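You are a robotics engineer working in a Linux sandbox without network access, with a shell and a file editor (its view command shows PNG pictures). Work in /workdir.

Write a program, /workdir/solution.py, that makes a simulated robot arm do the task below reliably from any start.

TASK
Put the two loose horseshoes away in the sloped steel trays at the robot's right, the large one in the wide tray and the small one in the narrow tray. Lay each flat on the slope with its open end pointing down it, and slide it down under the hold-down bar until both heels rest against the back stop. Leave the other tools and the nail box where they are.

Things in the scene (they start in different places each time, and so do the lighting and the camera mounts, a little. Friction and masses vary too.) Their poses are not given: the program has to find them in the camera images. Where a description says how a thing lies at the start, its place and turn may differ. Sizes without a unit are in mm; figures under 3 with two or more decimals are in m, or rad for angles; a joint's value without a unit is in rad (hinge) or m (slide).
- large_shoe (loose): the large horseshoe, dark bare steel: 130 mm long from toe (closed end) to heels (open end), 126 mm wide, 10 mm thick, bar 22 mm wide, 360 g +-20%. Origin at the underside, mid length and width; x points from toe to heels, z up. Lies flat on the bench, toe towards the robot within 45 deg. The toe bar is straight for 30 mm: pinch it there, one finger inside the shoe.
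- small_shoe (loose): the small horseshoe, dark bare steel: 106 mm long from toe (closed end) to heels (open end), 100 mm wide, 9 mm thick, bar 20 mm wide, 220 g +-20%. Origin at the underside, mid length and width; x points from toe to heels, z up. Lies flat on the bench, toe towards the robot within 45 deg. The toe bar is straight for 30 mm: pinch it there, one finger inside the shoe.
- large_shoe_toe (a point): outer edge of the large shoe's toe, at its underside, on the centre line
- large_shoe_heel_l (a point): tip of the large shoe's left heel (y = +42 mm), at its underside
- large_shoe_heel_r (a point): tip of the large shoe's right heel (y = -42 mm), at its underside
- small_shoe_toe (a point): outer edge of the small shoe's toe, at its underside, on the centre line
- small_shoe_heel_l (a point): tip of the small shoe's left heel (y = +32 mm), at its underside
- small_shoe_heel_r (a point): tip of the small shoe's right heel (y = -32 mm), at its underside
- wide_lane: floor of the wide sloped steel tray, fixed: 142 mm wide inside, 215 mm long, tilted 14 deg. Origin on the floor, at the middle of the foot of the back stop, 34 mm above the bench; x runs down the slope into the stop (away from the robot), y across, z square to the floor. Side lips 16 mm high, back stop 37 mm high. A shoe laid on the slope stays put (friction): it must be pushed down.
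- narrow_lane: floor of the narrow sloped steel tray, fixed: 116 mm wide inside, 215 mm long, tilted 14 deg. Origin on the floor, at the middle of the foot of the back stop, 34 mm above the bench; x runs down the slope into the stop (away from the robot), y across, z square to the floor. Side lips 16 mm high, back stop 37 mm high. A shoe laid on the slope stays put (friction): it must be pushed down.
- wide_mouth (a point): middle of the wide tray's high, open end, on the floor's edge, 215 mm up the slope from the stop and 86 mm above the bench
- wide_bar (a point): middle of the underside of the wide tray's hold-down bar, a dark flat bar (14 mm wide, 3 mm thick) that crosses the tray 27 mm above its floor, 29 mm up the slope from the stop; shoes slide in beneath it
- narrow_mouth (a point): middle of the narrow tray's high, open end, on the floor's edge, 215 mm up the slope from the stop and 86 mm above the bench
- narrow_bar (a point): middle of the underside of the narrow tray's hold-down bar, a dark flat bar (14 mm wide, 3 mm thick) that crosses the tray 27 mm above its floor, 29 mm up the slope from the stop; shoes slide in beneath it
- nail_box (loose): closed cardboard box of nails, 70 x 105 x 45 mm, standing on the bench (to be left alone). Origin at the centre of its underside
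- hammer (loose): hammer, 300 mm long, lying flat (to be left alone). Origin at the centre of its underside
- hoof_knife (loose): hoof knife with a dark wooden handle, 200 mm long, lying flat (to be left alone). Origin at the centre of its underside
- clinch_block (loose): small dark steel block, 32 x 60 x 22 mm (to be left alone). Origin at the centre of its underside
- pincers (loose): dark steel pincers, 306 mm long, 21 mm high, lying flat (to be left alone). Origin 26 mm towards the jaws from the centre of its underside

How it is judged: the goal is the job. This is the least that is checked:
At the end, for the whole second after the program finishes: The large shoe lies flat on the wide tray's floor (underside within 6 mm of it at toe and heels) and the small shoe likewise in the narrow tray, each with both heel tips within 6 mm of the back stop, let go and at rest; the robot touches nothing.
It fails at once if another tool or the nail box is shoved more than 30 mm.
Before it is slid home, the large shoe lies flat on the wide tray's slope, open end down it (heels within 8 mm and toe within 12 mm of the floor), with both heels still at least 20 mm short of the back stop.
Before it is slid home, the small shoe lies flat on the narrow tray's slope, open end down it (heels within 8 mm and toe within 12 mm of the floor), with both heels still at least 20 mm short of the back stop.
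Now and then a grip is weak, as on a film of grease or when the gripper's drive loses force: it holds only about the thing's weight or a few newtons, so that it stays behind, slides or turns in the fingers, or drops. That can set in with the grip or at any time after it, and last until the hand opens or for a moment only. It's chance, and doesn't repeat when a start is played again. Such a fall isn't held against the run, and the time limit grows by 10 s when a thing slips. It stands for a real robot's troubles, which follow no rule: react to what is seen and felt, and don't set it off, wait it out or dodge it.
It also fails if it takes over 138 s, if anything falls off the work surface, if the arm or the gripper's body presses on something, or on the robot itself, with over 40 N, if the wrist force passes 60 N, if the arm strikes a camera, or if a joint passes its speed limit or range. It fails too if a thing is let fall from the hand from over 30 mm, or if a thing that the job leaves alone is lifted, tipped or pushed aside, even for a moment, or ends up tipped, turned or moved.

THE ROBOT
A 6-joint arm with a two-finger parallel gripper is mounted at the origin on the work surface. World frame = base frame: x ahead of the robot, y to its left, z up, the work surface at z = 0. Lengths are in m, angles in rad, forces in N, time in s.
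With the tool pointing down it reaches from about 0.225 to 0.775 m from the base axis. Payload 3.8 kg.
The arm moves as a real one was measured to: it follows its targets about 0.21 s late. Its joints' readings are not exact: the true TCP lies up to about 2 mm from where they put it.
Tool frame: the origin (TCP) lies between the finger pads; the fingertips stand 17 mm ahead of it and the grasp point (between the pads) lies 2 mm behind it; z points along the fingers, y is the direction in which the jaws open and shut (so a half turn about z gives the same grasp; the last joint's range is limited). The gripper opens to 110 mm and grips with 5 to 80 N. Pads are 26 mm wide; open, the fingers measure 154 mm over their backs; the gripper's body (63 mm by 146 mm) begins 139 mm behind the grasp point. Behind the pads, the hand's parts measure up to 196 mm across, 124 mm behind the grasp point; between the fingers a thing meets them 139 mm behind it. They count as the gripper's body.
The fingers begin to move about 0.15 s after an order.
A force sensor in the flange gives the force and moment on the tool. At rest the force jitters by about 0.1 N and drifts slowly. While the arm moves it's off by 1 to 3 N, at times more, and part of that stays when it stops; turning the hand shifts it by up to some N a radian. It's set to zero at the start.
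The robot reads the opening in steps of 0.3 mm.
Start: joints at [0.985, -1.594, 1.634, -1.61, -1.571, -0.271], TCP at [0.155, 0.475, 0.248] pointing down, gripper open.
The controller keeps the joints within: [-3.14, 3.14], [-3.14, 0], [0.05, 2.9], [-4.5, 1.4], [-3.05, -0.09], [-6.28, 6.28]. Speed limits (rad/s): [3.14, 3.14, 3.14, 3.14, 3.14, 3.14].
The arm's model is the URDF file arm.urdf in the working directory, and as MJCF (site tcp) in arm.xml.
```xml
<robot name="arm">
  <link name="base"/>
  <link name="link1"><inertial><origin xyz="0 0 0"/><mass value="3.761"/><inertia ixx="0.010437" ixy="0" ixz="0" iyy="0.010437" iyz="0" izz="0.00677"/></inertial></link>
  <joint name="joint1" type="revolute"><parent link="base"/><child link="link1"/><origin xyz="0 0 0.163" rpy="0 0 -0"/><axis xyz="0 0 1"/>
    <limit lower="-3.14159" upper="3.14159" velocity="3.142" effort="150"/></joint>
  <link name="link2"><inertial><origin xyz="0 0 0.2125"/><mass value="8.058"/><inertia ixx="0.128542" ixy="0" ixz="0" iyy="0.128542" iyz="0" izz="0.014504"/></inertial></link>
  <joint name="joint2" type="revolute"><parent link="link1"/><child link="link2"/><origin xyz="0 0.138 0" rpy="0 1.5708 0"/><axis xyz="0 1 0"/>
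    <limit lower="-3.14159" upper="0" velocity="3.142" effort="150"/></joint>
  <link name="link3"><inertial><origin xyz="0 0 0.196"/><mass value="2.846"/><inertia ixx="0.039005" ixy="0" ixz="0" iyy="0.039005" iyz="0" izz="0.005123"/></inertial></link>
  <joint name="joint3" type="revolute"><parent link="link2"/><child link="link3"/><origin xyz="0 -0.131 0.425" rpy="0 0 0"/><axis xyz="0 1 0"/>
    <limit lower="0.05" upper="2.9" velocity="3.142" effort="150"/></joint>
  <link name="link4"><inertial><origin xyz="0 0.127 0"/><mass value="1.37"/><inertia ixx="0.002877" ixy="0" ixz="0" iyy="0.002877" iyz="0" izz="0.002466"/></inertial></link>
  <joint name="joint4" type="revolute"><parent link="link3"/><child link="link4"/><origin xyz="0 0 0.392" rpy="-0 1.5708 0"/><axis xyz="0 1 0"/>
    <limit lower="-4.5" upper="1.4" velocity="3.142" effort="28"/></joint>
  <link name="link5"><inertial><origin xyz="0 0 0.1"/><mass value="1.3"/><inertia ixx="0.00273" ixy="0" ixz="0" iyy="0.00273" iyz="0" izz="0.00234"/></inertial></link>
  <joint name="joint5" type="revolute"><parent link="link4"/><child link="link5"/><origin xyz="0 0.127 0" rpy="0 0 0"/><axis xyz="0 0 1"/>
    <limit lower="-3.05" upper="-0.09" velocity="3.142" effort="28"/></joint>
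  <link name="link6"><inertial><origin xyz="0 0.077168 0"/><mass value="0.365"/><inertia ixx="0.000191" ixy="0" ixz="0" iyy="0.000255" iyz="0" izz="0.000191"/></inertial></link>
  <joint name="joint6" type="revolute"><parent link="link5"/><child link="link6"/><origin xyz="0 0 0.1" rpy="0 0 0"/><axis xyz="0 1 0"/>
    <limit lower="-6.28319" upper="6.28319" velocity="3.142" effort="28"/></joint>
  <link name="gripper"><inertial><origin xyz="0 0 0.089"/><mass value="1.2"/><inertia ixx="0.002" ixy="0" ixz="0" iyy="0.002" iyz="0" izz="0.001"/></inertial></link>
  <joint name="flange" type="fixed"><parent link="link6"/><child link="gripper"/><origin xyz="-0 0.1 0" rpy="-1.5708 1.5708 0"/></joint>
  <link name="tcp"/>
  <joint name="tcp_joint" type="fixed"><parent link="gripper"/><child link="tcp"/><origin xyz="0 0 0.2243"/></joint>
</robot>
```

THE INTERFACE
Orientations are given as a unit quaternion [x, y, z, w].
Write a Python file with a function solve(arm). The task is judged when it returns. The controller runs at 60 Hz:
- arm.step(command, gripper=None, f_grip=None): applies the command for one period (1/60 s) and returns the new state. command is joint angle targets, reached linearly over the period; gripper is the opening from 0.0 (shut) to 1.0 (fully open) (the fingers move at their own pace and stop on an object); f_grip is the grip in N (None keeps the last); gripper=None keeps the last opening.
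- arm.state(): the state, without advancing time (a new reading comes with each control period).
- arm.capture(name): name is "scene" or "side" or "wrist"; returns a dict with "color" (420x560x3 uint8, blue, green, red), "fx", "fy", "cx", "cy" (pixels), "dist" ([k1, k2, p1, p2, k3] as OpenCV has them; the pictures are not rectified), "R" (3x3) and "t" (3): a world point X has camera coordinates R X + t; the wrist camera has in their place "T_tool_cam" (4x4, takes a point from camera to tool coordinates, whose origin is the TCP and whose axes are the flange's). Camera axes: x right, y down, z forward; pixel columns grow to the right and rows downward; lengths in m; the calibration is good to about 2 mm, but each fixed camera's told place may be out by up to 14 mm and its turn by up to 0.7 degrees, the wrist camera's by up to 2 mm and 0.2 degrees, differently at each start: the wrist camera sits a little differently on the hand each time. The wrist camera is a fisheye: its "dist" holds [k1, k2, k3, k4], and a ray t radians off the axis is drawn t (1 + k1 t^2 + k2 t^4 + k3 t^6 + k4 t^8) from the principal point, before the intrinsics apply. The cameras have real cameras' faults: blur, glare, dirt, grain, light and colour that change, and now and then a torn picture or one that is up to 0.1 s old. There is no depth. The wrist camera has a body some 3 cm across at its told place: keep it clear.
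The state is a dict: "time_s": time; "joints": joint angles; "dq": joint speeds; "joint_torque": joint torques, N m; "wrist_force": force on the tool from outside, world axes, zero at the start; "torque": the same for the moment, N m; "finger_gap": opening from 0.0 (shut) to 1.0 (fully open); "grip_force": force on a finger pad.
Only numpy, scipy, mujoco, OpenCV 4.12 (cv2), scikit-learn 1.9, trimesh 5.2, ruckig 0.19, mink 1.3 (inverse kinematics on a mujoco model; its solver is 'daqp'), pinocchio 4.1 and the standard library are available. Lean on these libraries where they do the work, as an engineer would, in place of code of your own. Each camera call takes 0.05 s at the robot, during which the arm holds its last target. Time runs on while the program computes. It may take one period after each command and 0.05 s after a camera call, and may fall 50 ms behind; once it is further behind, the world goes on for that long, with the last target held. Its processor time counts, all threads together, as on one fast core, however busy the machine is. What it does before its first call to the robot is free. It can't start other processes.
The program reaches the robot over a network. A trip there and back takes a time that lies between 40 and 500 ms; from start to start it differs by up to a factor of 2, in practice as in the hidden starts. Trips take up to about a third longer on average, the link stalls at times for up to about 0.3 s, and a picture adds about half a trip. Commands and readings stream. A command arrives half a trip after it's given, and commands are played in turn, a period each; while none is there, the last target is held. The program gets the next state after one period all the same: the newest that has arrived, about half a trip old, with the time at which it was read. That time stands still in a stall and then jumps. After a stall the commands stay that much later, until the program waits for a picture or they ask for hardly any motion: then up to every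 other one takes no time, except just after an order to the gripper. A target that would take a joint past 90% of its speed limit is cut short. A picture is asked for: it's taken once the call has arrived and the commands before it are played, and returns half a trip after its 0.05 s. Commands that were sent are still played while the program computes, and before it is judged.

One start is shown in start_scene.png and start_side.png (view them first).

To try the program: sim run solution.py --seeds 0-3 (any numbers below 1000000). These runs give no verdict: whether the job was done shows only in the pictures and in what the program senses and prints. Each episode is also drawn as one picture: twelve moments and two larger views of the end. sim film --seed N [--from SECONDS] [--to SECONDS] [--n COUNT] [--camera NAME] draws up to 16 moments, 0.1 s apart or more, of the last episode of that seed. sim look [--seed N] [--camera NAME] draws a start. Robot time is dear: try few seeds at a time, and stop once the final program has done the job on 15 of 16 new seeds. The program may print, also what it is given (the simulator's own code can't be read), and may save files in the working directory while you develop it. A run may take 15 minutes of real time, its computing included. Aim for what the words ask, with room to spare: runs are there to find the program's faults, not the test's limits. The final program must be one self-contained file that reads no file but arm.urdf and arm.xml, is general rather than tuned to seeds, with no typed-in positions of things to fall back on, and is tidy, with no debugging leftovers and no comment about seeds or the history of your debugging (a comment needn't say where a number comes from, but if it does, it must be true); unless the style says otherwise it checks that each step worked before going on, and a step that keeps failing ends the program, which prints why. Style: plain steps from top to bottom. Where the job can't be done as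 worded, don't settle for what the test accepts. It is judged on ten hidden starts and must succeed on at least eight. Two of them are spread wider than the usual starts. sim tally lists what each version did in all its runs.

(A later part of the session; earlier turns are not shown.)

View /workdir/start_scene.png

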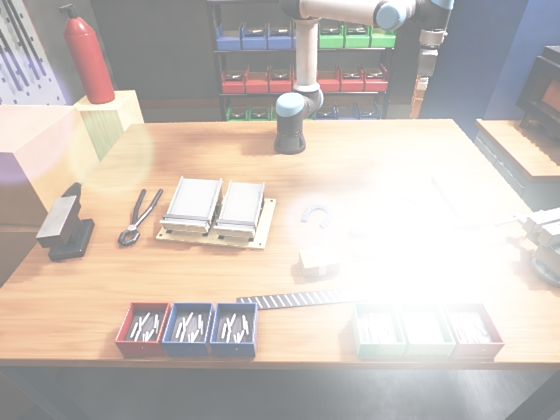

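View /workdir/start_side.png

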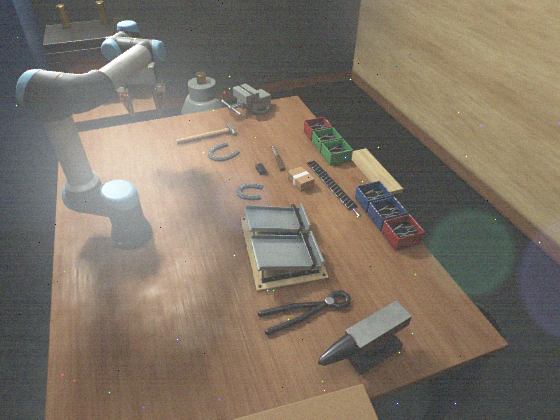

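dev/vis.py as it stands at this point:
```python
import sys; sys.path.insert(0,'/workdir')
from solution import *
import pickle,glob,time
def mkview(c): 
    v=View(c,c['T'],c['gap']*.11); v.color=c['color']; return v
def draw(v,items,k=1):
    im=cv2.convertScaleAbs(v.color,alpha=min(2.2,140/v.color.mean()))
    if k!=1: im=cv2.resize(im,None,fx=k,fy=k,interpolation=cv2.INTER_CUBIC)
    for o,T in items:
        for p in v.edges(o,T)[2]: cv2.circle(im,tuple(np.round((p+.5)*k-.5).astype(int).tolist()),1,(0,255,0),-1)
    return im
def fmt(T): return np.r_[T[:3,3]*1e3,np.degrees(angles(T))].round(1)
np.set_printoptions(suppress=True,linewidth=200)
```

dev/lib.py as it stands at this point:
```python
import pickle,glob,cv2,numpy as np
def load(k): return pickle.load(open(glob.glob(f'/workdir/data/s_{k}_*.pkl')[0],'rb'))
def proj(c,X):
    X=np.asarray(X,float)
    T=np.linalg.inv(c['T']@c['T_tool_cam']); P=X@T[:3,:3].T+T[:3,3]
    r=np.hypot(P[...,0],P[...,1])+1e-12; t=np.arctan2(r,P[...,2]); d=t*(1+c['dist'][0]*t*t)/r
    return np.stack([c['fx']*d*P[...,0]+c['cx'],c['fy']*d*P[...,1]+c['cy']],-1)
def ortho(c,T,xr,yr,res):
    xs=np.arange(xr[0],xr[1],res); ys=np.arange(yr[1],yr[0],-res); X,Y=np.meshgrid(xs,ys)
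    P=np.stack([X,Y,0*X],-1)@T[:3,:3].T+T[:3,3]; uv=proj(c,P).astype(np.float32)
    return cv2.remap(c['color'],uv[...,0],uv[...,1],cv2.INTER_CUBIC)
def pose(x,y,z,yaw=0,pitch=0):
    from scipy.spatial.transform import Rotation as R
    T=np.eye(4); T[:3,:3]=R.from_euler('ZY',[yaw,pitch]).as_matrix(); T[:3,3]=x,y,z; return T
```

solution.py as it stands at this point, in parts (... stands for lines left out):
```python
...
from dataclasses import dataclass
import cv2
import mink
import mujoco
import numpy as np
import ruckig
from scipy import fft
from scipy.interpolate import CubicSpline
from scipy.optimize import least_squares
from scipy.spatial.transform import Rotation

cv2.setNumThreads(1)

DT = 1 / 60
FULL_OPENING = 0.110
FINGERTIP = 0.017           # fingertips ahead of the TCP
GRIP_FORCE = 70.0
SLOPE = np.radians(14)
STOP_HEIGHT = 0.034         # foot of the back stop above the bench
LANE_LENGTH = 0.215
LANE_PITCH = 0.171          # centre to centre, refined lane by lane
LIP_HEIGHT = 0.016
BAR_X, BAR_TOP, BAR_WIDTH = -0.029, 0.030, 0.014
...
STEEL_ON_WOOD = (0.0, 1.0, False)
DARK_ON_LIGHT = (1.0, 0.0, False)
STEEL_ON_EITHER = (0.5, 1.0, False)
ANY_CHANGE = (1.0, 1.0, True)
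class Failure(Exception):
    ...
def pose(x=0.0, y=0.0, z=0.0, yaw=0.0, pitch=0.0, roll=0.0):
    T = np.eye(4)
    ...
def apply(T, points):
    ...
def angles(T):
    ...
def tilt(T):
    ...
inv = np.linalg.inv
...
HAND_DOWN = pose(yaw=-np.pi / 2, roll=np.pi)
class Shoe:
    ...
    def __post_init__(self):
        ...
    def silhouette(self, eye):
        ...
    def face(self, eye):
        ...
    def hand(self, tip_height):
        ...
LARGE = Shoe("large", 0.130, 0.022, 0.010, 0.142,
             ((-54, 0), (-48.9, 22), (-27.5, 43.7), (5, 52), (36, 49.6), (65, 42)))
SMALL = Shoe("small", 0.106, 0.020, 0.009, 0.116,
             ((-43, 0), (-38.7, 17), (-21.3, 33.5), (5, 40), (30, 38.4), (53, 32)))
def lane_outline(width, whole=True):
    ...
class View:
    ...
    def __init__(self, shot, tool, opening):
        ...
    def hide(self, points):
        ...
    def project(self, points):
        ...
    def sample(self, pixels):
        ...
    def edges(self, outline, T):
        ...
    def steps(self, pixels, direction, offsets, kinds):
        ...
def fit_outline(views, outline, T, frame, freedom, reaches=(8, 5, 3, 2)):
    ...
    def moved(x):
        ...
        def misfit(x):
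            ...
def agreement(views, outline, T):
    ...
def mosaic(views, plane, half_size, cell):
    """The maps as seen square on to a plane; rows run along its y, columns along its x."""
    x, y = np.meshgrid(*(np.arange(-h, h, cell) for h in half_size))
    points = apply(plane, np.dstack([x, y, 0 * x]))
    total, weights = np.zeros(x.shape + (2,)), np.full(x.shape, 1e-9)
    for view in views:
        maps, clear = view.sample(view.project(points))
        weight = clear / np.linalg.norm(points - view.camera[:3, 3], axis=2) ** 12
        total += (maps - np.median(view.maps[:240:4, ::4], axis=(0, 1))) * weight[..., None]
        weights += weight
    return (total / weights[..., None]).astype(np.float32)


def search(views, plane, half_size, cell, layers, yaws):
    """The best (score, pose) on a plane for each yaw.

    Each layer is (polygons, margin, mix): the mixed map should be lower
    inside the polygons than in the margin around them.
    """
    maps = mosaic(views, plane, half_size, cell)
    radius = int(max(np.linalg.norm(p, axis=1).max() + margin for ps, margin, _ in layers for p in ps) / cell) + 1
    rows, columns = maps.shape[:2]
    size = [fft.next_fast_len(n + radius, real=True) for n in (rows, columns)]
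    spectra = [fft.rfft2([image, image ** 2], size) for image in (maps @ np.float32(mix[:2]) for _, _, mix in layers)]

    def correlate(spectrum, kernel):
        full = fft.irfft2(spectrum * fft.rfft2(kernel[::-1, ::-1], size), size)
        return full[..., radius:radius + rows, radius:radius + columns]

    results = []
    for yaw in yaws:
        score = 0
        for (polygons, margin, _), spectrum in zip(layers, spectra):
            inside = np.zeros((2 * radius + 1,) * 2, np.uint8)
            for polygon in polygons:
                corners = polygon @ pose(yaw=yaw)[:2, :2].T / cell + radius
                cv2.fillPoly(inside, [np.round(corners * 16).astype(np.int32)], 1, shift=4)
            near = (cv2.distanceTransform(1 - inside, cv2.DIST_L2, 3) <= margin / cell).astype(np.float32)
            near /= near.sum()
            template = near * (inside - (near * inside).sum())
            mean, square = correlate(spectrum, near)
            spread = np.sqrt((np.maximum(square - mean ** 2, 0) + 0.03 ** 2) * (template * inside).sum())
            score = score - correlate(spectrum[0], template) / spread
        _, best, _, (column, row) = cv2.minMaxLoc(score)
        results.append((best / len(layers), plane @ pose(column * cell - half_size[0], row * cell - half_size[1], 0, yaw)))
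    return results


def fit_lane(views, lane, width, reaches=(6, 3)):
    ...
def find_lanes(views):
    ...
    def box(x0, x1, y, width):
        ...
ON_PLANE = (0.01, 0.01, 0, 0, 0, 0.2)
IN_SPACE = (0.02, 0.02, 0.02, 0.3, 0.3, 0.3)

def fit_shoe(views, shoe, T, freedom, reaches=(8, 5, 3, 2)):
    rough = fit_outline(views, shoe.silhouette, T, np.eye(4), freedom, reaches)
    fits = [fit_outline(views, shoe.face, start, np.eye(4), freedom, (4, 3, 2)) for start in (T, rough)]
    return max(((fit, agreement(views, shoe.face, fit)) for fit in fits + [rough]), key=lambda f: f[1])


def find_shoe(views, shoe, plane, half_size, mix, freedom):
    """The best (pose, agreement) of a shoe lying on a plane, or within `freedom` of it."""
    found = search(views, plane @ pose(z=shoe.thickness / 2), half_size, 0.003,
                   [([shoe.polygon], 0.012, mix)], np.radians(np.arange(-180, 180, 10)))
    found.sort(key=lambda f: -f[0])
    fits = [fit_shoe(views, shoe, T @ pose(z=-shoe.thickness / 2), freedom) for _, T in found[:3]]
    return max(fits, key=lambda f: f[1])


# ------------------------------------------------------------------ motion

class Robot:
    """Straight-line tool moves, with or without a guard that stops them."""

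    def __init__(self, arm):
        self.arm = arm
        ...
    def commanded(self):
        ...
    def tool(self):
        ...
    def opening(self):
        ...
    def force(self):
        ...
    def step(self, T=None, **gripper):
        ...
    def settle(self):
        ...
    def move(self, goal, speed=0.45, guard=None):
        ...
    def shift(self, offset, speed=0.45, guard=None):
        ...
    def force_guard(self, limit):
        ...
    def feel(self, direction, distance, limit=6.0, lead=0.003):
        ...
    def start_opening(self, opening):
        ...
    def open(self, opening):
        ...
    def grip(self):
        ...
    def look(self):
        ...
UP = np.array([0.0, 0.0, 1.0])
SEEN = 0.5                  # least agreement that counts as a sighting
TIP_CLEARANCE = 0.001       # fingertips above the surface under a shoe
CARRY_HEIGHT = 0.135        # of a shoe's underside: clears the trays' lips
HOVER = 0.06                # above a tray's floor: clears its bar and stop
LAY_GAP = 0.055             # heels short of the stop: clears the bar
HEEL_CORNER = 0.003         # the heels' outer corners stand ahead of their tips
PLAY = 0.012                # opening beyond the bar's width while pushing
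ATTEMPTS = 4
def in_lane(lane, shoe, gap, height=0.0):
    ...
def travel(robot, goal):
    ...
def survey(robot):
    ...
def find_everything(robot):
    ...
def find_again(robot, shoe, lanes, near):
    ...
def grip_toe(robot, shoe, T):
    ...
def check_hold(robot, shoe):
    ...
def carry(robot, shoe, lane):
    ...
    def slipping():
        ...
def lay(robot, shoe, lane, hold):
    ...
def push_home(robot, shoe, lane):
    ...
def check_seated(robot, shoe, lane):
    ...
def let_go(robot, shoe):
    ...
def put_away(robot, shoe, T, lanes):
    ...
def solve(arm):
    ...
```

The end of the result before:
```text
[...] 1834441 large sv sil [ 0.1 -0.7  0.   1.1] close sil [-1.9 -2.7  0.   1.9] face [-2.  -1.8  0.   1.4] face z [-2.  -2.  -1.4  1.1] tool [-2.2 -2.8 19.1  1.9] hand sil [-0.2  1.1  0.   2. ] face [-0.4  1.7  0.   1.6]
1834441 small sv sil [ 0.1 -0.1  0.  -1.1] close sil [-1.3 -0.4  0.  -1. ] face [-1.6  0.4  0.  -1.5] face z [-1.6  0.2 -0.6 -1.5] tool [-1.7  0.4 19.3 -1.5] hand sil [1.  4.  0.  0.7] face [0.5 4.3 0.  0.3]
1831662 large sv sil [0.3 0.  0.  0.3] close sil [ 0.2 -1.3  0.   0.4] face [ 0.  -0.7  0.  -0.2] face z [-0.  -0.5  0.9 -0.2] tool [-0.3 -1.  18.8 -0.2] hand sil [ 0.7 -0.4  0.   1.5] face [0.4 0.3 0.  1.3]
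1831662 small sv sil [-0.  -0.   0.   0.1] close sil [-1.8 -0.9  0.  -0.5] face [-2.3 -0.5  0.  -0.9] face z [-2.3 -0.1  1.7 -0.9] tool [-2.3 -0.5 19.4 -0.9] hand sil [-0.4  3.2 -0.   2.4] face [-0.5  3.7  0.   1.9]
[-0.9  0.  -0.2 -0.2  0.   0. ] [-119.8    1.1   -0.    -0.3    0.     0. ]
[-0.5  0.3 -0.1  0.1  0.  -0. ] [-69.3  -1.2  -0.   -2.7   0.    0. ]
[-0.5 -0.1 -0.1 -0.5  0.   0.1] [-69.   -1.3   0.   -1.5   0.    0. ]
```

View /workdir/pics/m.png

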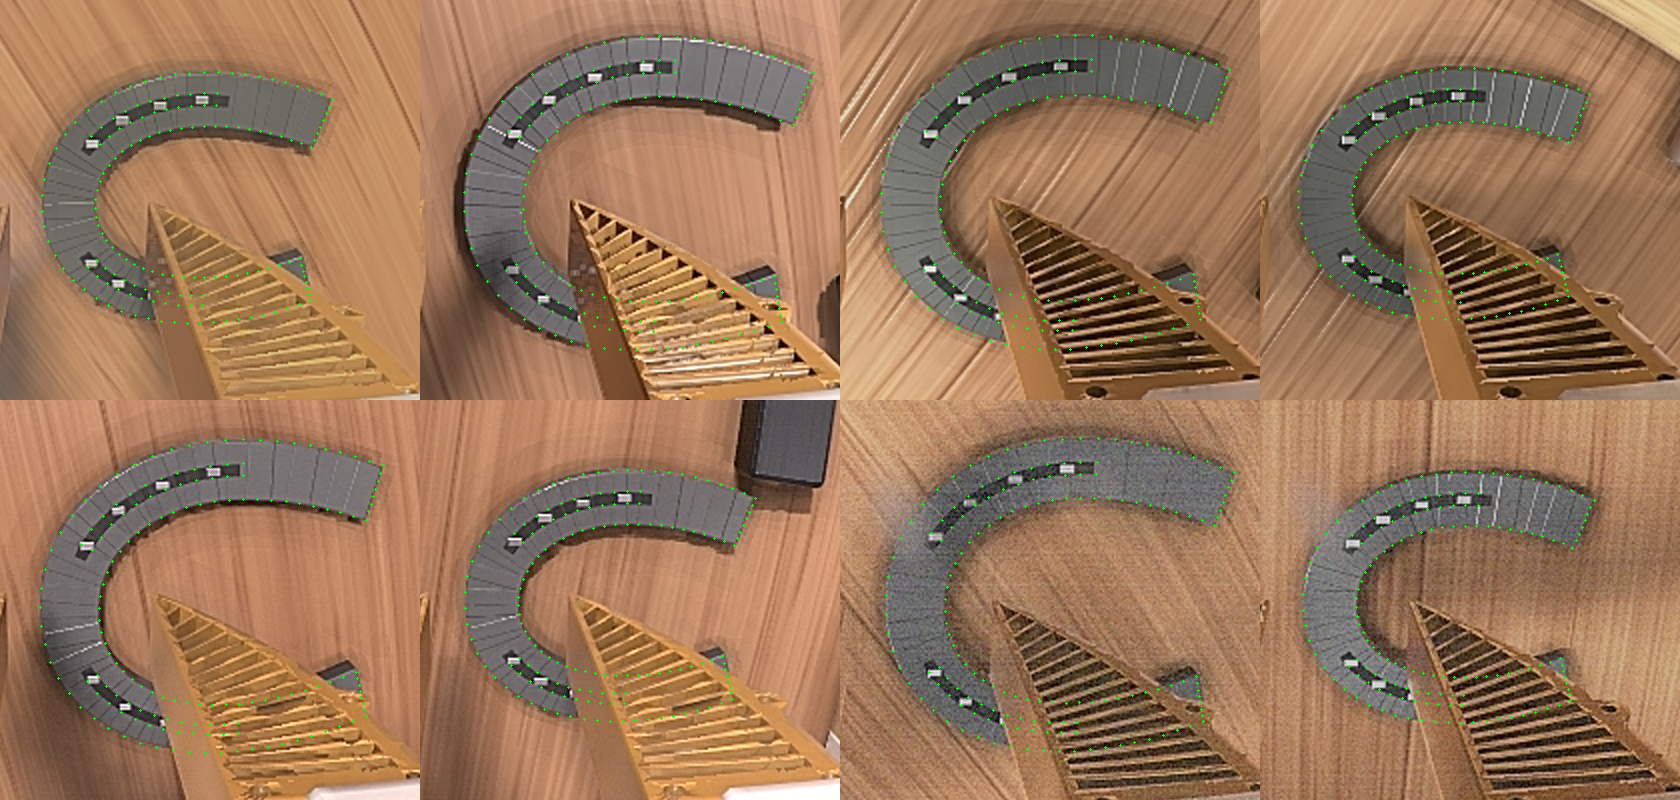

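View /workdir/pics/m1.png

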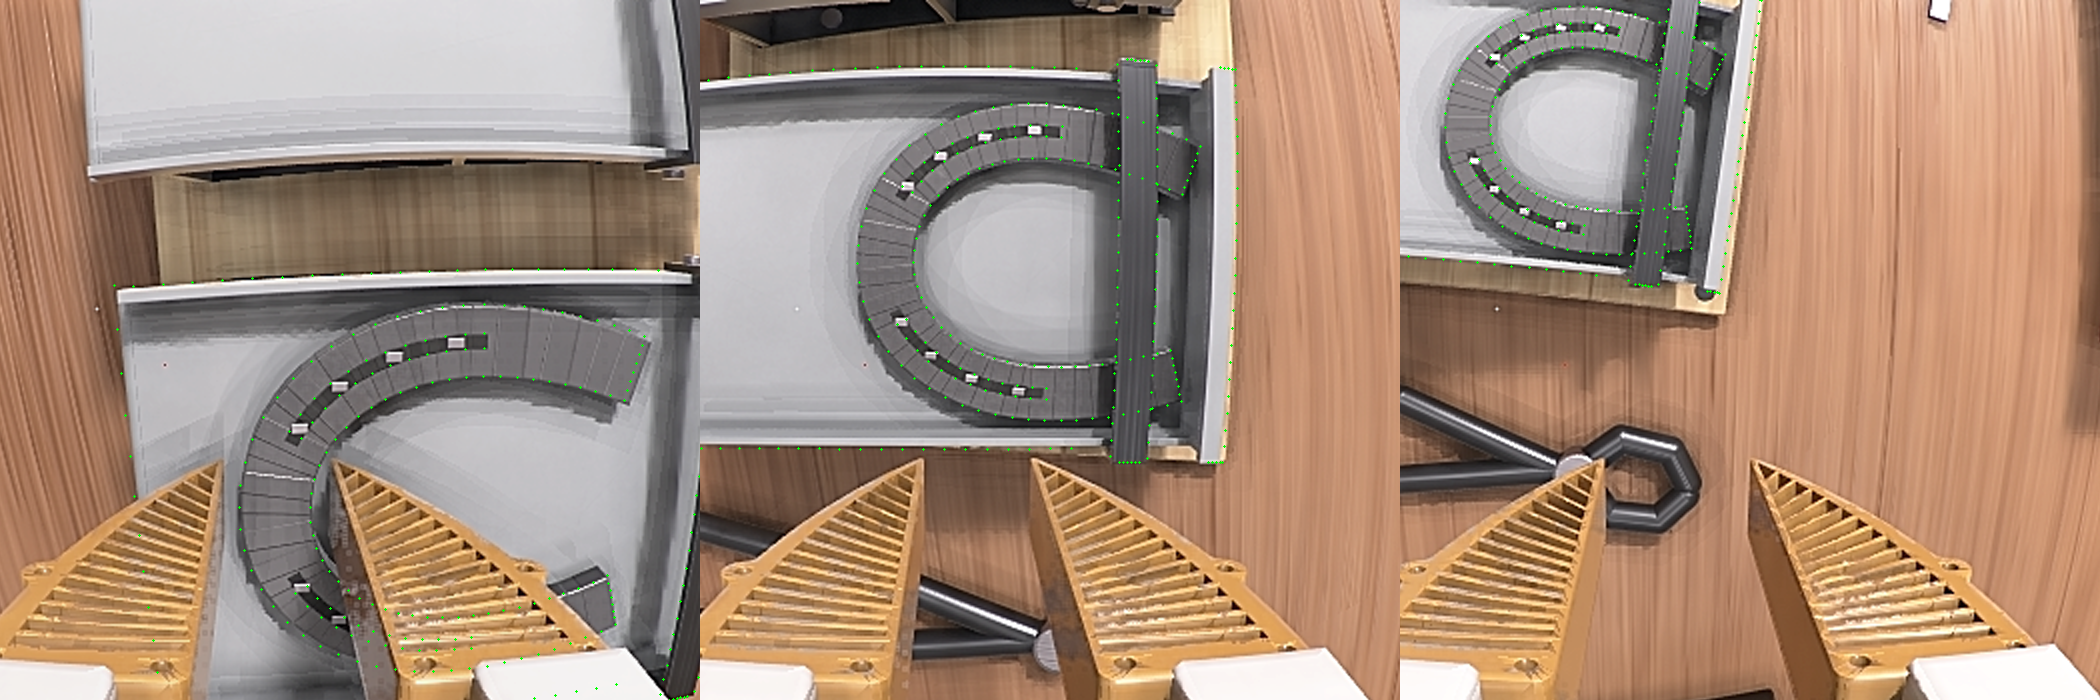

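```bash
cd /workdir; cat > dev/t7.py <<'EOF'
from vis import *
from lib import load,ortho
import os; os.chdir('/workdir')
c=mink.Configuration(mujoco.MjModel.from_xml_path('arm.xml'))
def fk(q): c.update(np.array(q)); return c.get_transform_frame_to_world('tcp','site').as_matrix()
ims=[]
for k,L in ((1820792,[(LARGE,35.1,8)]),(1827021,[(LARGE,36.3,8),(SMALL,66.1,13)]),(1834441,[(LARGE,38.5,8)]),(1831662,[(LARGE,32.7,8)])):
    sh,log=load(k); V=[mkview(c) for c in sh]; lanes,_=find_lanes(V[:4])
    for s,t,i in L:
        lane=lanes[s.name]; print(k,s.name)
        for j,(q,st,_) in enumerate(log):
            if t-3<st['time_s']<t+.9 and j%15==0: print('  %.2f'%st['time_s'],fmt(inv(lane)@fk(q))[:3],fmt(inv(lane)@fk(st['joints']))[:3],(lane[:3,:3].T@st['wrist_force']).round(1),(lane[:3,:3].T@st['torque']).round(2),round(st['grip_force'],1))
        seen=fit_lane([V[i]],lane,s.lane_width,(4,3))[0]
        im=ortho(sh[i],seen@pose(z=s.thickness),(-.06,.02),(-.08,.08),.0002); im=cv2.convertScaleAbs(im,alpha=130/np.median(im[:,100:300])); im[::10,300]=(0,255,0); ims.append(im)
cv2.imwrite('/workdir/pics/m.png',np.hstack(ims))
EOF
python dev/t7.py
```

View /workdir/pics/m.png

```text
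1820792 large
  32.25 [-158.4    4.2   19. ] [-172.2    4.2   19. ] [-0.3 -0.4 -1.6] [ 0.01 -0.61 -0.  ] 0.0
  32.50 [-150.9    4.2   19. ] [-166.5    4.2   18.9] [-0.9 -0.8 -1.6] [ 0.03 -0.4   0.01] 0.3
  32.75 [-143.4    4.2   19. ] [-159.3    4.2   18.9] [-1.5  0.6 -0. ] [ 0.04 -0.27  0.  ] 0.6
  32.98 [-135.9    4.2   19. ] [-152.6    4.2   18.9] [-1.3 -0.2 -0.7] [ 0.05 -0.27  0.01] 0.6
  33.26 [-128.4    4.2   19. ] [-144.1    4.2   18.9] [-0.9 -0.2 -0.5] [ 0.04 -0.26  0.01] 0.6
  33.50 [-120.9    4.2   19. ] [-136.9    4.2   19. ] [-1.9 -0.7 -0.8] [ 0.03 -0.24  0.  ] 0.6
  33.73 [-119.2    4.2   19. ] [-129.9    4.1   19. ] [-1.3  0.6 -0.6] [ 0.03 -0.24  0.  ] 0.6
  34.00 [-119.2    4.2   19. ] [-122.2    4.1   18.9] [-1.4 -0.2 -0.2] [ 0.02 -0.27 -0.01] 0.6
  34.26 [-119.     4.2   19. ] [-119.6    4.1   18.9] [-0.8  0.  -0.4] [ 0.01 -0.21 -0.  ] 0.6
  34.50 [-117.     4.2   19. ] [-119.4    4.1   19. ] [-1.2 -0.1 -0.3] [-0.   -0.22 -0.  ] 0.6
  34.76 [-115.     4.2   19. ] [-118.9    4.1   19. ] [-0.8  0.2 -0.7] [ 0.02 -0.22 -0.  ] 0.6
  35.01 [-113.6    4.2   19. ] [-117.6    4.1   18.9] [-5.8 -0.9 -0.6] [-0.15  1.28  0.02] 2.8
  35.23 [-115.3    4.2   19. ] [-116.6    3.8   18.8] [-12.6  -2.1   2.4] [-0.58  3.6   0.04] 6.2
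  35.49 [-122.9    4.2   19. ] [-115.8    3.4   18.7] [-21.5  -4.    5.1] [-1.05  6.42  0.08] 10.3
  35.75 [-122.9    4.2   19. ] [-117.3    3.5   18.8] [-2.7 -4.3 -0.3] [-1.02  0.61  0.06] 1.8
1827021 large
  33.34 [-145.8   -0.1   19.1] [-162.2   -0.1   19.1] [-1.5  1.5  1.8] [ 0.07 -0.06 -0.01] 0.9
  33.58 [-138.3   -0.1   19.1] [-155.3   -0.1   19.1] [-1.2  0.3  1. ] [ 0.04 -0.08 -0.01] 0.9
  33.82 [-130.8   -0.1   19.1] [-148.4   -0.1   19.1] [-1.6  0.9  1.1] [ 0.05 -0.06 -0.  ] 0.9
  34.09 [-123.3   -0.1   19.1] [-140.1   -0.1   19.1] [-1.3  1.4  0.4] [ 0.06 -0.06 -0.02] 0.9
  34.33 [-119.2   -0.1   19.1] [-132.9   -0.1   19.1] [-1.2  0.3  1.3] [ 0.06 -0.05 -0.01] 0.9
  34.59 [-119.2   -0.1   19.1] [-125.1   -0.1   19.1] [-0.9  0.2  2. ] [ 0.03 -0.04 -0.  ] 0.9
  34.82 [-119.2   -0.1   19.1] [-120.4   -0.1   19.1] [-1.7  1.3  0.1] [ 0.05 -0.01 -0.01] 1.0
  35.08 [-118.1   -0.1   19.1] [-119.4   -0.2   19.1] [-1.3  0.8  1. ] [ 0.02 -0.01 -0.01] 1.0
  35.30 [-116.1   -0.1   19.1] [-119.4   -0.2   19.1] [-1.4  0.7  1.4] [ 0.   -0.01 -0.01] 0.9
  35.57 [-114.7   -0.1   19.1] [-118.6   -0.2   19.1] [-1.8  1.   0.7] [ 0.04  0.   -0.01] 0.9
  35.84 [-113.    -0.1   19.1] [-116.6   -0.1   19.1] [-2.2  1.   1.6] [ 0.06  0.   -0.01] 1.0
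  36.08 [-111.4   -0.1   19.1] [-115.4   -0.2   19. ] [-5.   1.1  2.2] [-0.05  1.19 -0.01] 2.7
  36.32 [-110.9   -0.1   19.1] [-114.4   -0.3   18.9] [-11.4   0.1   3.7] [-0.39  3.29  0.01] 5.8
  36.59 [-120.4   -0.1   19.1] [-113.6   -0.6   18.8] [-20.6  -1.6   7.3] [-0.79  6.63  0.04] 10.6
  36.81 [-120.6   -0.1   19.1] [-113.5   -0.8   18.8] [-20.1  -2.3   7.2] [-1.03  6.47  0.06] 10.4
  37.08 [-120.6   -0.1   19.1] [-118.3   -0.2   19.2] [ 0.9  1.3 -0.6] [ 0.03 -0.65 -0.01] 0.0
1827021 small
  63.24 [-123.1    0.1   19. ] [-140.3    0.1   19. ] [-0.4  1.4  1.2] [ 0.1  -0.31 -0.01] 0.5
  63.48 [-115.6    0.1   19. ] [-133.1    0.1   19. ] [-0.4  1.2  1.1] [ 0.08 -0.33 -0.01] 0.5
  63.74 [-108.1    0.1   19. ] [-125.4    0.1   19. ] [-0.2  0.9  0.9] [ 0.07 -0.32 -0.02] 0.5
  64.01 [-100.6    0.1   19. ] [-117.4    0.1   19. ] [-0.3  0.4  1.8] [ 0.07 -0.28 -0.  ] 0.5
  64.25 [-96.5   0.1  19. ] [-110.1    0.1   19. ] [-1.3  1.1  0.9] [ 0.07 -0.25 -0.  ] 0.6
  64.47 [-96.5   0.1  19. ] [-103.4    0.1   19. ] [-0.7  1.2  1.7] [ 0.07 -0.25 -0.01] 0.6
  64.76 [-96.5   0.1  19. ] [-97.4   0.1  19. ] [-1.3  1.3  1.2] [ 0.06 -0.21 -0.01] 0.7
  65.01 [-95.3   0.1  19. ] [-96.7   0.1  19. ] [-0.4  0.8  1.3] [ 0.05 -0.23 -0.02] 0.6
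  65.26 [-93.3   0.1  19. ] [-96.6   0.1  19. ] [-0.4  0.4  1.4] [ 0.04 -0.22 -0.01] 0.6
  65.48 [-91.8   0.1  19. ] [-95.8   0.1  19. ] [-1.   1.7  1.2] [ 0.07 -0.23 -0.02] 0.6
  65.75 [-90.3   0.1  19. ] [-94.    0.1  19. ] [-1.5  0.6  0.8] [ 0.04 -0.16 -0.01] 0.7
  66.00 [-88.8   0.1  19. ] [-92.7   0.1  18.8] [-5.5  0.8  1.8] [-0.16  1.37 -0.  ] 2.9
  66.25 [-90.6   0.1  19. ] [-91.9  -0.   18.7] [-13.4  -0.3   6. ] [-0.53  4.27  0.01] 7.2
  66.50 [-98.3   0.1  19. ] [-91.2  -0.1  18.6] [-22.3  -1.5   8.3] [-0.86  7.29  0.01] 11.5
  66.74 [-98.3   0.1  19. ] [-91.9  -0.3  18.7] [-8.  -1.3  3.3] [-0.94  2.31  0.04] 4.4
  66.99 [-98.3   0.1  19. ] [-96.9   0.1  19.1] [0.8 0.2 0.7] [ 0.01 -0.64 -0.01] 0.0
1834441 large
  35.60 [-136.7    2.7   19.1] [-155.5    2.8   19.1] [ 0.6 -0.4  0.8] [ 0.03 -0.41 -0.05] 0.6
  35.85 [-129.2    2.7   19.1] [-148.     2.8   19.1] [ 1.7 -0.   1.4] [ 0.03 -0.39 -0.05] 0.6
  36.10 [-121.7    2.7   19.1] [-140.6    2.8   19.1] [1.6 0.5 1.3] [ 0.07 -0.43 -0.04] 0.6
  36.35 [-120.1    2.7   19.1] [-133.3    2.8   19.1] [ 0.7 -0.7  1.3] [ 0.03 -0.38 -0.06] 0.6
  36.56 [-120.1    2.7   19.1] [-127.     2.8   19.1] [ 1.1 -1.   0.9] [-0.06 -0.37 -0.09] 0.6
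  36.83 [-120.1    2.7   19.1] [-121.1    2.7   19.1] [ 0.4 -0.6  1.1] [-0.01 -0.33 -0.06] 0.7
  37.07 [-119.1    2.7   19.1] [-120.3    2.8   19.1] [ 0.4 -0.8  1.1] [-0.02 -0.33 -0.07] 0.6
  37.19 [-117.1    2.7   19.1] [-120.3    2.7   19.1] [ 0.4 -0.6  0.8] [-0.04 -0.32 -0.06] 0.6
  37.60 [-116.     2.7   19.1] [-120.     2.8   19.1] [ 1.  -1.2  1.1] [-0.06 -0.38 -0.08] 0.6
  37.84 [-115.5    2.7   19.1] [-119.4    2.8   19.1] [ 1.1 -0.8  1. ] [-0.01 -0.38 -0.07] 0.6
  38.08 [-113.9    2.7   19.1] [-117.8    2.8   19.1] [-0.   0.3  1.4] [ 0.02 -0.04 -0.04] 1.1
  38.34 [-112.8    2.7   19.1] [-116.7    2.7   18.9] [-4.6 -1.1  2.3] [-0.25  1.5  -0.04] 3.3
  38.58 [-114.     2.7   19.1] [-116.     2.6   18.8] [-11.5  -2.6   5.3] [-0.64  3.8  -0.04] 6.6
  38.85 [-122.3    2.7   19.1] [-115.4    2.5   18.7] [-20.1  -3.5   9.1] [-1.01  6.87 -0.02] 11.1
  39.09 [-122.3    2.7   19.1] [-115.3    2.3   18.7] [-17.5  -3.6   9. ] [-1.14  6.08 -0.02] 10.0
  39.32 [-122.3    2.7   19.1] [-119.4    2.7   19.2] [ 2.  -0.8  1. ] [-0.   -0.75 -0.05] 0.0
1831662 large
  29.86 [-153.1    1.4   18.6] [-166.8    1.4   18.6] [-3.4 -0.2  0.6] [ 0.04 -0.15  0.05] 0.6
  30.12 [-145.6    1.4   18.6] [-159.1    1.4   18.6] [-3.   0.7  0. ] [ 0.03 -0.14  0.04] 0.7
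  30.36 [-138.1    1.4   18.6] [-151.9    1.4   18.6] [-2.8 -0.8  0.6] [-0.01 -0.15  0.05] 0.7
  30.61 [-130.6    1.4   18.6] [-144.7    1.4   18.6] [-3.5  0.1 -0.6] [ 0.01 -0.12  0.04] 0.7
  30.84 [-123.1    1.4   18.6] [-137.9    1.4   18.6] [-2.2  0.5 -0.3] [ 0.02 -0.14  0.03] 0.7
  31.10 [-120.9    1.4   18.6] [-130.3    1.4   18.6] [-2.9  0.1  0.1] [ 0.01 -0.17  0.04] 0.7
  31.37 [-120.9    1.4   18.6] [-124.2    1.4   18.6] [-3.1  0.3 -0.1] [ 0.02 -0.15  0.02] 0.7
  31.62 [-120.9    1.4   18.6] [-121.4    1.4   18.6] [-3.5 -0.4 -0.4] [-0.01 -0.1   0.04] 0.8
  31.87 [-118.9    1.4   18.6] [-121.1    1.3   18.6] [-3.4 -0.4 -0.8] [-0.04 -0.11  0.06] 0.7
  32.12 [-116.9    1.4   18.6] [-120.4    1.4   18.6] [-4.  -0.1  0.5] [-0.01 -0.08  0.06] 0.7
  32.37 [-114.9    1.4   18.6] [-118.7    1.4   18.6] [-3.7 -0.4  1. ] [ 0.02 -0.06  0.05] 0.7
  32.62 [-113.3    1.4   18.6] [-117.2    1.3   18.5] [-8.2 -0.2  1.4] [-0.2   1.44  0.05] 3.0
  32.87 [-114.1    1.4   18.6] [-116.1    1.1   18.3] [-16.8  -1.    5.4] [-0.71  4.72  0.05] 7.7
  33.12 [-122.5    1.4   18.6] [-115.4    0.9   18.2] [-25.4  -3.1   9. ] [-1.15  7.68  0.09] 12.1
  33.36 [-122.5    1.4   18.6] [-117.7    1.    18.6] [-0.9 -0.6 -0.1] [-0.06 -0.58  0.03] 0.1
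```

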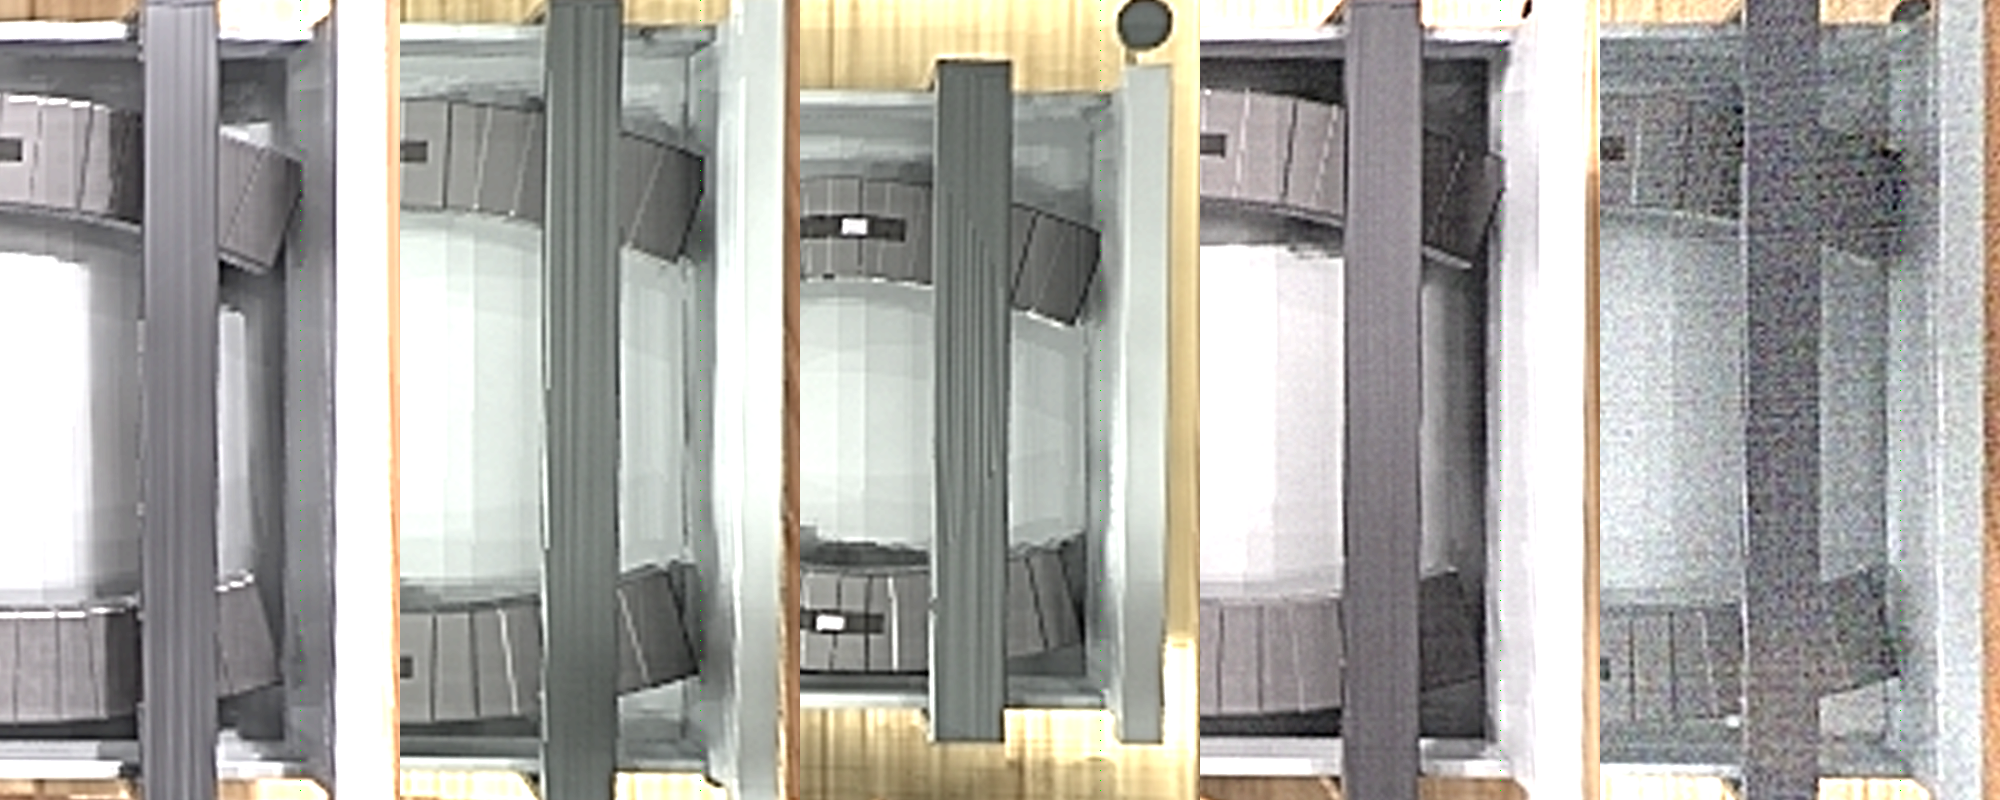

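```bash
cd /workdir; python - <<'EOF'
s=open('solution.py').read()
a=s.index("def find_shoe("); b=s.index("# ------------------------------------------------------------------ motion")
s=s[:a]+'''def shoe_candidates(views, shoe, plane, half_size):
    """The best (score, pose) on a plane for each yaw, by the directions of edges whatever their sign."""
    cell = 0.003
    maps, seen = mosaic(views, plane @ pose(z=shoe.thickness), half_size, cell / 2)
    gradient = (cv2.Sobel(maps, -1, 1, 0) + 1j * cv2.Sobel(maps, -1, 0, 1)) * cv2.erode(seen, None)[..., None]
    field = (gradient ** 2).sum(2) / ((np.abs(gradient) ** 2).sum(2) + 0.25 ** 2)
    field = gaussian_filter(field, 1.2)[::2, ::2]
    size = [fft.next_fast_len(n + int(0.09 / cell)) for n in field.shape]
    spectrum = fft.fft2(field, size)
    rim, normals = shoe.rim @ [1, 1j, 0], shoe.normals @ [1, 1j, 0]
    results = []
    for yaw in np.radians(np.arange(-180, 180, 8)):
        places = np.round(rim * np.exp(1j * yaw) / cell)
        template = np.zeros(size, np.complex64)
        np.add.at(template, (places.imag.astype(int), places.real.astype(int)), (normals * np.exp(1j * yaw)) ** 2)
        score = fft.ifft2(spectrum * np.conj(fft.fft2(template))).real[:field.shape[0], :field.shape[1]]
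        _, best, _, (column, row) = cv2.minMaxLoc(score)
        results.append((best / len(rim), plane @ pose(column * cell - half_size[0], row * cell - half_size[1], 0, yaw)))
    return results


def find_shoe(views, shoe, planes, half_size, freedom):
    """The best (pose, agreement) of a shoe lying on one of the planes, or within `freedom` of it."""
    found = sorted((c for plane in planes for c in shoe_candidates(views, shoe, plane, half_size)), key=lambda c: -c[0])
    return max((fit_shoe(views, shoe, T, freedom) for _, T in found[:2 + len(planes) // 2]), key=lambda f: f[1])


'''+s[b:]
s=s.replace("    return (total / weights[..., None]).astype(np.float32)","    return (total / weights[..., None]).astype(np.float32), np.uint8(weights > 1e-6)")
s=s.replace("    maps = mosaic(views, plane, half_size, cell)","    maps, _ = mosaic(views, plane, half_size, cell)")
s=s.replace("from scipy.optimize","from scipy.ndimage import gaussian_filter\nfrom scipy.optimize")
open('solution.py','w').write(s)
EOF
cat > dev/t8.py <<'EOF'
from vis import *
from lib import load
for k,L in ((0,[]),(1,[]),(1786489,[(LARGE,7),(LARGE,8),(SMALL,12),(SMALL,13)]),(1820792,[(LARGE,7),(LARGE,8),(LARGE,10)]),(1827021,[(LARGE,7),(LARGE,8),(SMALL,12),(SMALL,13)]),(1834441,[(LARGE,7),(LARGE,8),(LARGE,12)]),(1831662,[(LARGE,7),(LARGE,8)])):
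    sh=load(k)[0]; sh=sh[3:9] if k<2 else sh; V=[mkview(c) for c in sh]; lanes,m=find_lanes(V[:4]); print(k,m,fmt(inv(lanes['large'])@lanes['small']),fmt(lanes['large']))
    for s in (LARGE,SMALL):
        t=time.process_time(); c=sorted(shoe_candidates(V[:4],s,pose(.52,.18),(.28,.38)),key=lambda c:-c[0]); t=time.process_time()-t
        T,m=fit_shoe(V[:4],s,c[0][1],ON_PLANE); other=max(sc for sc,H in c if np.linalg.norm(H[:3,3]-T[:3,3])>.02 or abs(angles(inv(T)@H)[0])>.4)
        print('  ',s.name,fmt(T),'%.2f  score %.2f other %.2f  t %.2f'%(m,c[0][0],other,t))
    for s,i in L:
        lane=lanes[s.name]; c=sorted(shoe_candidates([V[i]],s,lane@pose(-.1,0,.006),(.2,.2)),key=lambda c:-c[0])
        T,m=fit_shoe([V[i]],s,c[0][1],IN_SPACE); other=max(sc for sc,H in c if np.linalg.norm(H[:3,3]-T[:3,3])>.02 or abs(angles(inv(T)@H)[0])>.4)
        print('   tray',i,s.name,fmt(inv(lane)@T),'%.2f score %.2f other %.2f'%(m,c[0][0],other))
EOF
python dev/t8.py
```

```text
0 0.6306546088509105 [  3.4 167.    0.9  -1.5   0.    0.4] [ 606.  -309.    34.   -22.6   14.    -0. ]
   large [533.6 107.8   0.   -0.9   0.    0. ] 0.74  score 0.73 other 0.46  t 0.52
   small [503.8 379.5   0.  -25.    0.    0. ] 0.74  score 0.72 other 0.47  t 0.57
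1 0.739213959410892 [ -3.  172.3  -0.8   0.4   0.   -0.1] [ 643.3 -233.7   34.     3.7   14.     0. ]
   large [577.3 320.2   0.  -50.6   0.    0. ] 0.73  score 0.77 other 0.46  t 0.51
   small [465.6 139.7   0.   39.9   0.    0. ] 0.72  score 0.75 other 0.49  t 0.56
1786489 0.712406244439862 [ -0.7 170.5  -0.2   0.3   0.   -0.1] [ 563.3 -411.8   34.   -22.    14.     0. ]
   large [589.6  49.4   0.   15.9   0.    0. ] 0.71  score 0.71 other 0.45  t 0.65
   small [443.1 333.7   0.  -34.7   0.    0. ] 0.71  score 0.74 other 0.47  t 0.47
   tray 7 large [-120.2    0.9    1.4   -1.2   -1.5   -0.5] 0.69 score 0.32 other 0.24
   tray 8 large [-70.6   4.4  -1.2 -77.   -9.3  -6.3] 0.30 score 0.29 other 0.28
   tray 12 small [-110.2    3.2    3.9   -3.8    3.6    4.6] 0.67 score 0.28 other 0.21
   tray 13 small [-62.9   1.3   6.8 -94.    8.9  -3.6] 0.40 score 0.29 other 0.27
1820792 0.5812917961334252 [ -8.5 172.5  -2.1   0.5   0.   -0.1] [ 632.6 -310.    34.    -7.5   14.     0. ]
   large [528.7 371.4   0.  -15.    0.    0. ] 0.75  score 0.75 other 0.47  t 0.54
   small [452.4  91.4   0.  -35.5   0.    0. ] 0.73  score 0.79 other 0.47  t 0.56
   tray 7 large [-120.4    2.6    1.3   -1.2   -0.6    1.8] 0.67 score 0.32 other 0.26
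   tray 8 large [-69.5  -1.1   0.9  -4.4  -1.8  -2.8] 0.59 score 0.41 other 0.36
   tray 10 large [-69.5  -0.8   0.1  -3.   -0.5  -1.2] 0.61 score 0.40 other 0.35
1827021 0.8193479979541494 [ -5.3 170.5  -1.3   0.7   0.   -0.2] [ 613.8 -358.2   34.   -21.9   14.     0. ]
   large [557.1 258.8   0.   33.4   0.    0. ] 0.72  score 0.79 other 0.48  t 0.48
   small [437.9 439.6   0.   31.9   0.    0. ] 0.74  score 0.78 other 0.48  t 0.45
   tray 7 large [-100.    50.8   13.7  177.4    2.1    8. ] 0.29 score 0.29 other 0.28
   tray 8 large [-67.1  -2.2  -0.9   2.9  -4.8  -6. ] 0.68 score 0.43 other 0.38
   tray 12 small [-110.3   10.3   13.5    2.1    6.5    1.4] 0.44 score 0.26 other 0.22
   tray 13 small [-56.6  -4.3  -1.1  -2.6  -1.9   1.5] 0.58 score 0.41 other 0.33
1834441 0.6343918621247798 [   5.6 -166.3    1.4    0.4    0.    -0.1] [ 623.7 -146.7   34.   -16.5   14.    -0. ]
   large [418.8 375.    0.  -10.1   0.    0. ] 0.73  score 0.77 other 0.48  t 0.54
   small [590.4 115.    0.    7.6   0.    0. ] 0.71  score 0.75 other 0.47  t 0.54
   tray 7 large [-120.     2.8    3.2   -2.5   -3.4    0.4] 0.68 score 0.36 other 0.28
   tray 8 large [-68.   -0.6   2.1  -4.   -3.3  -7. ] 0.60 score 0.43 other 0.39
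   tray 12 large [-88.1  16.7  47.  -79.3   9.9  -8.6] 0.46 score 0.29 other 0.29
1831662 0.7533131607313863 [  -0.3 -170.2   -0.1    1.2    0.    -0.3] [ 654.2 -150.    34.   -13.1   14.    -0. ]
   large [558.5 152.2   0.  -36.5   0.    0. ] 0.70  score 0.79 other 0.46  t 0.50
   small [502.3 335.1   0.    1.4   0.    0. ] 0.70  score 0.76 other 0.48  t 0.55
   tray 7 large [-114.9   30.7    3.1    4.2   -5.9   -7.2] 0.35 score 0.23 other 0.22
   tray 8 large [-68.7  -1.2   0.7  -1.3   0.2   3.5] 0.52 score 0.33 other 0.31
```

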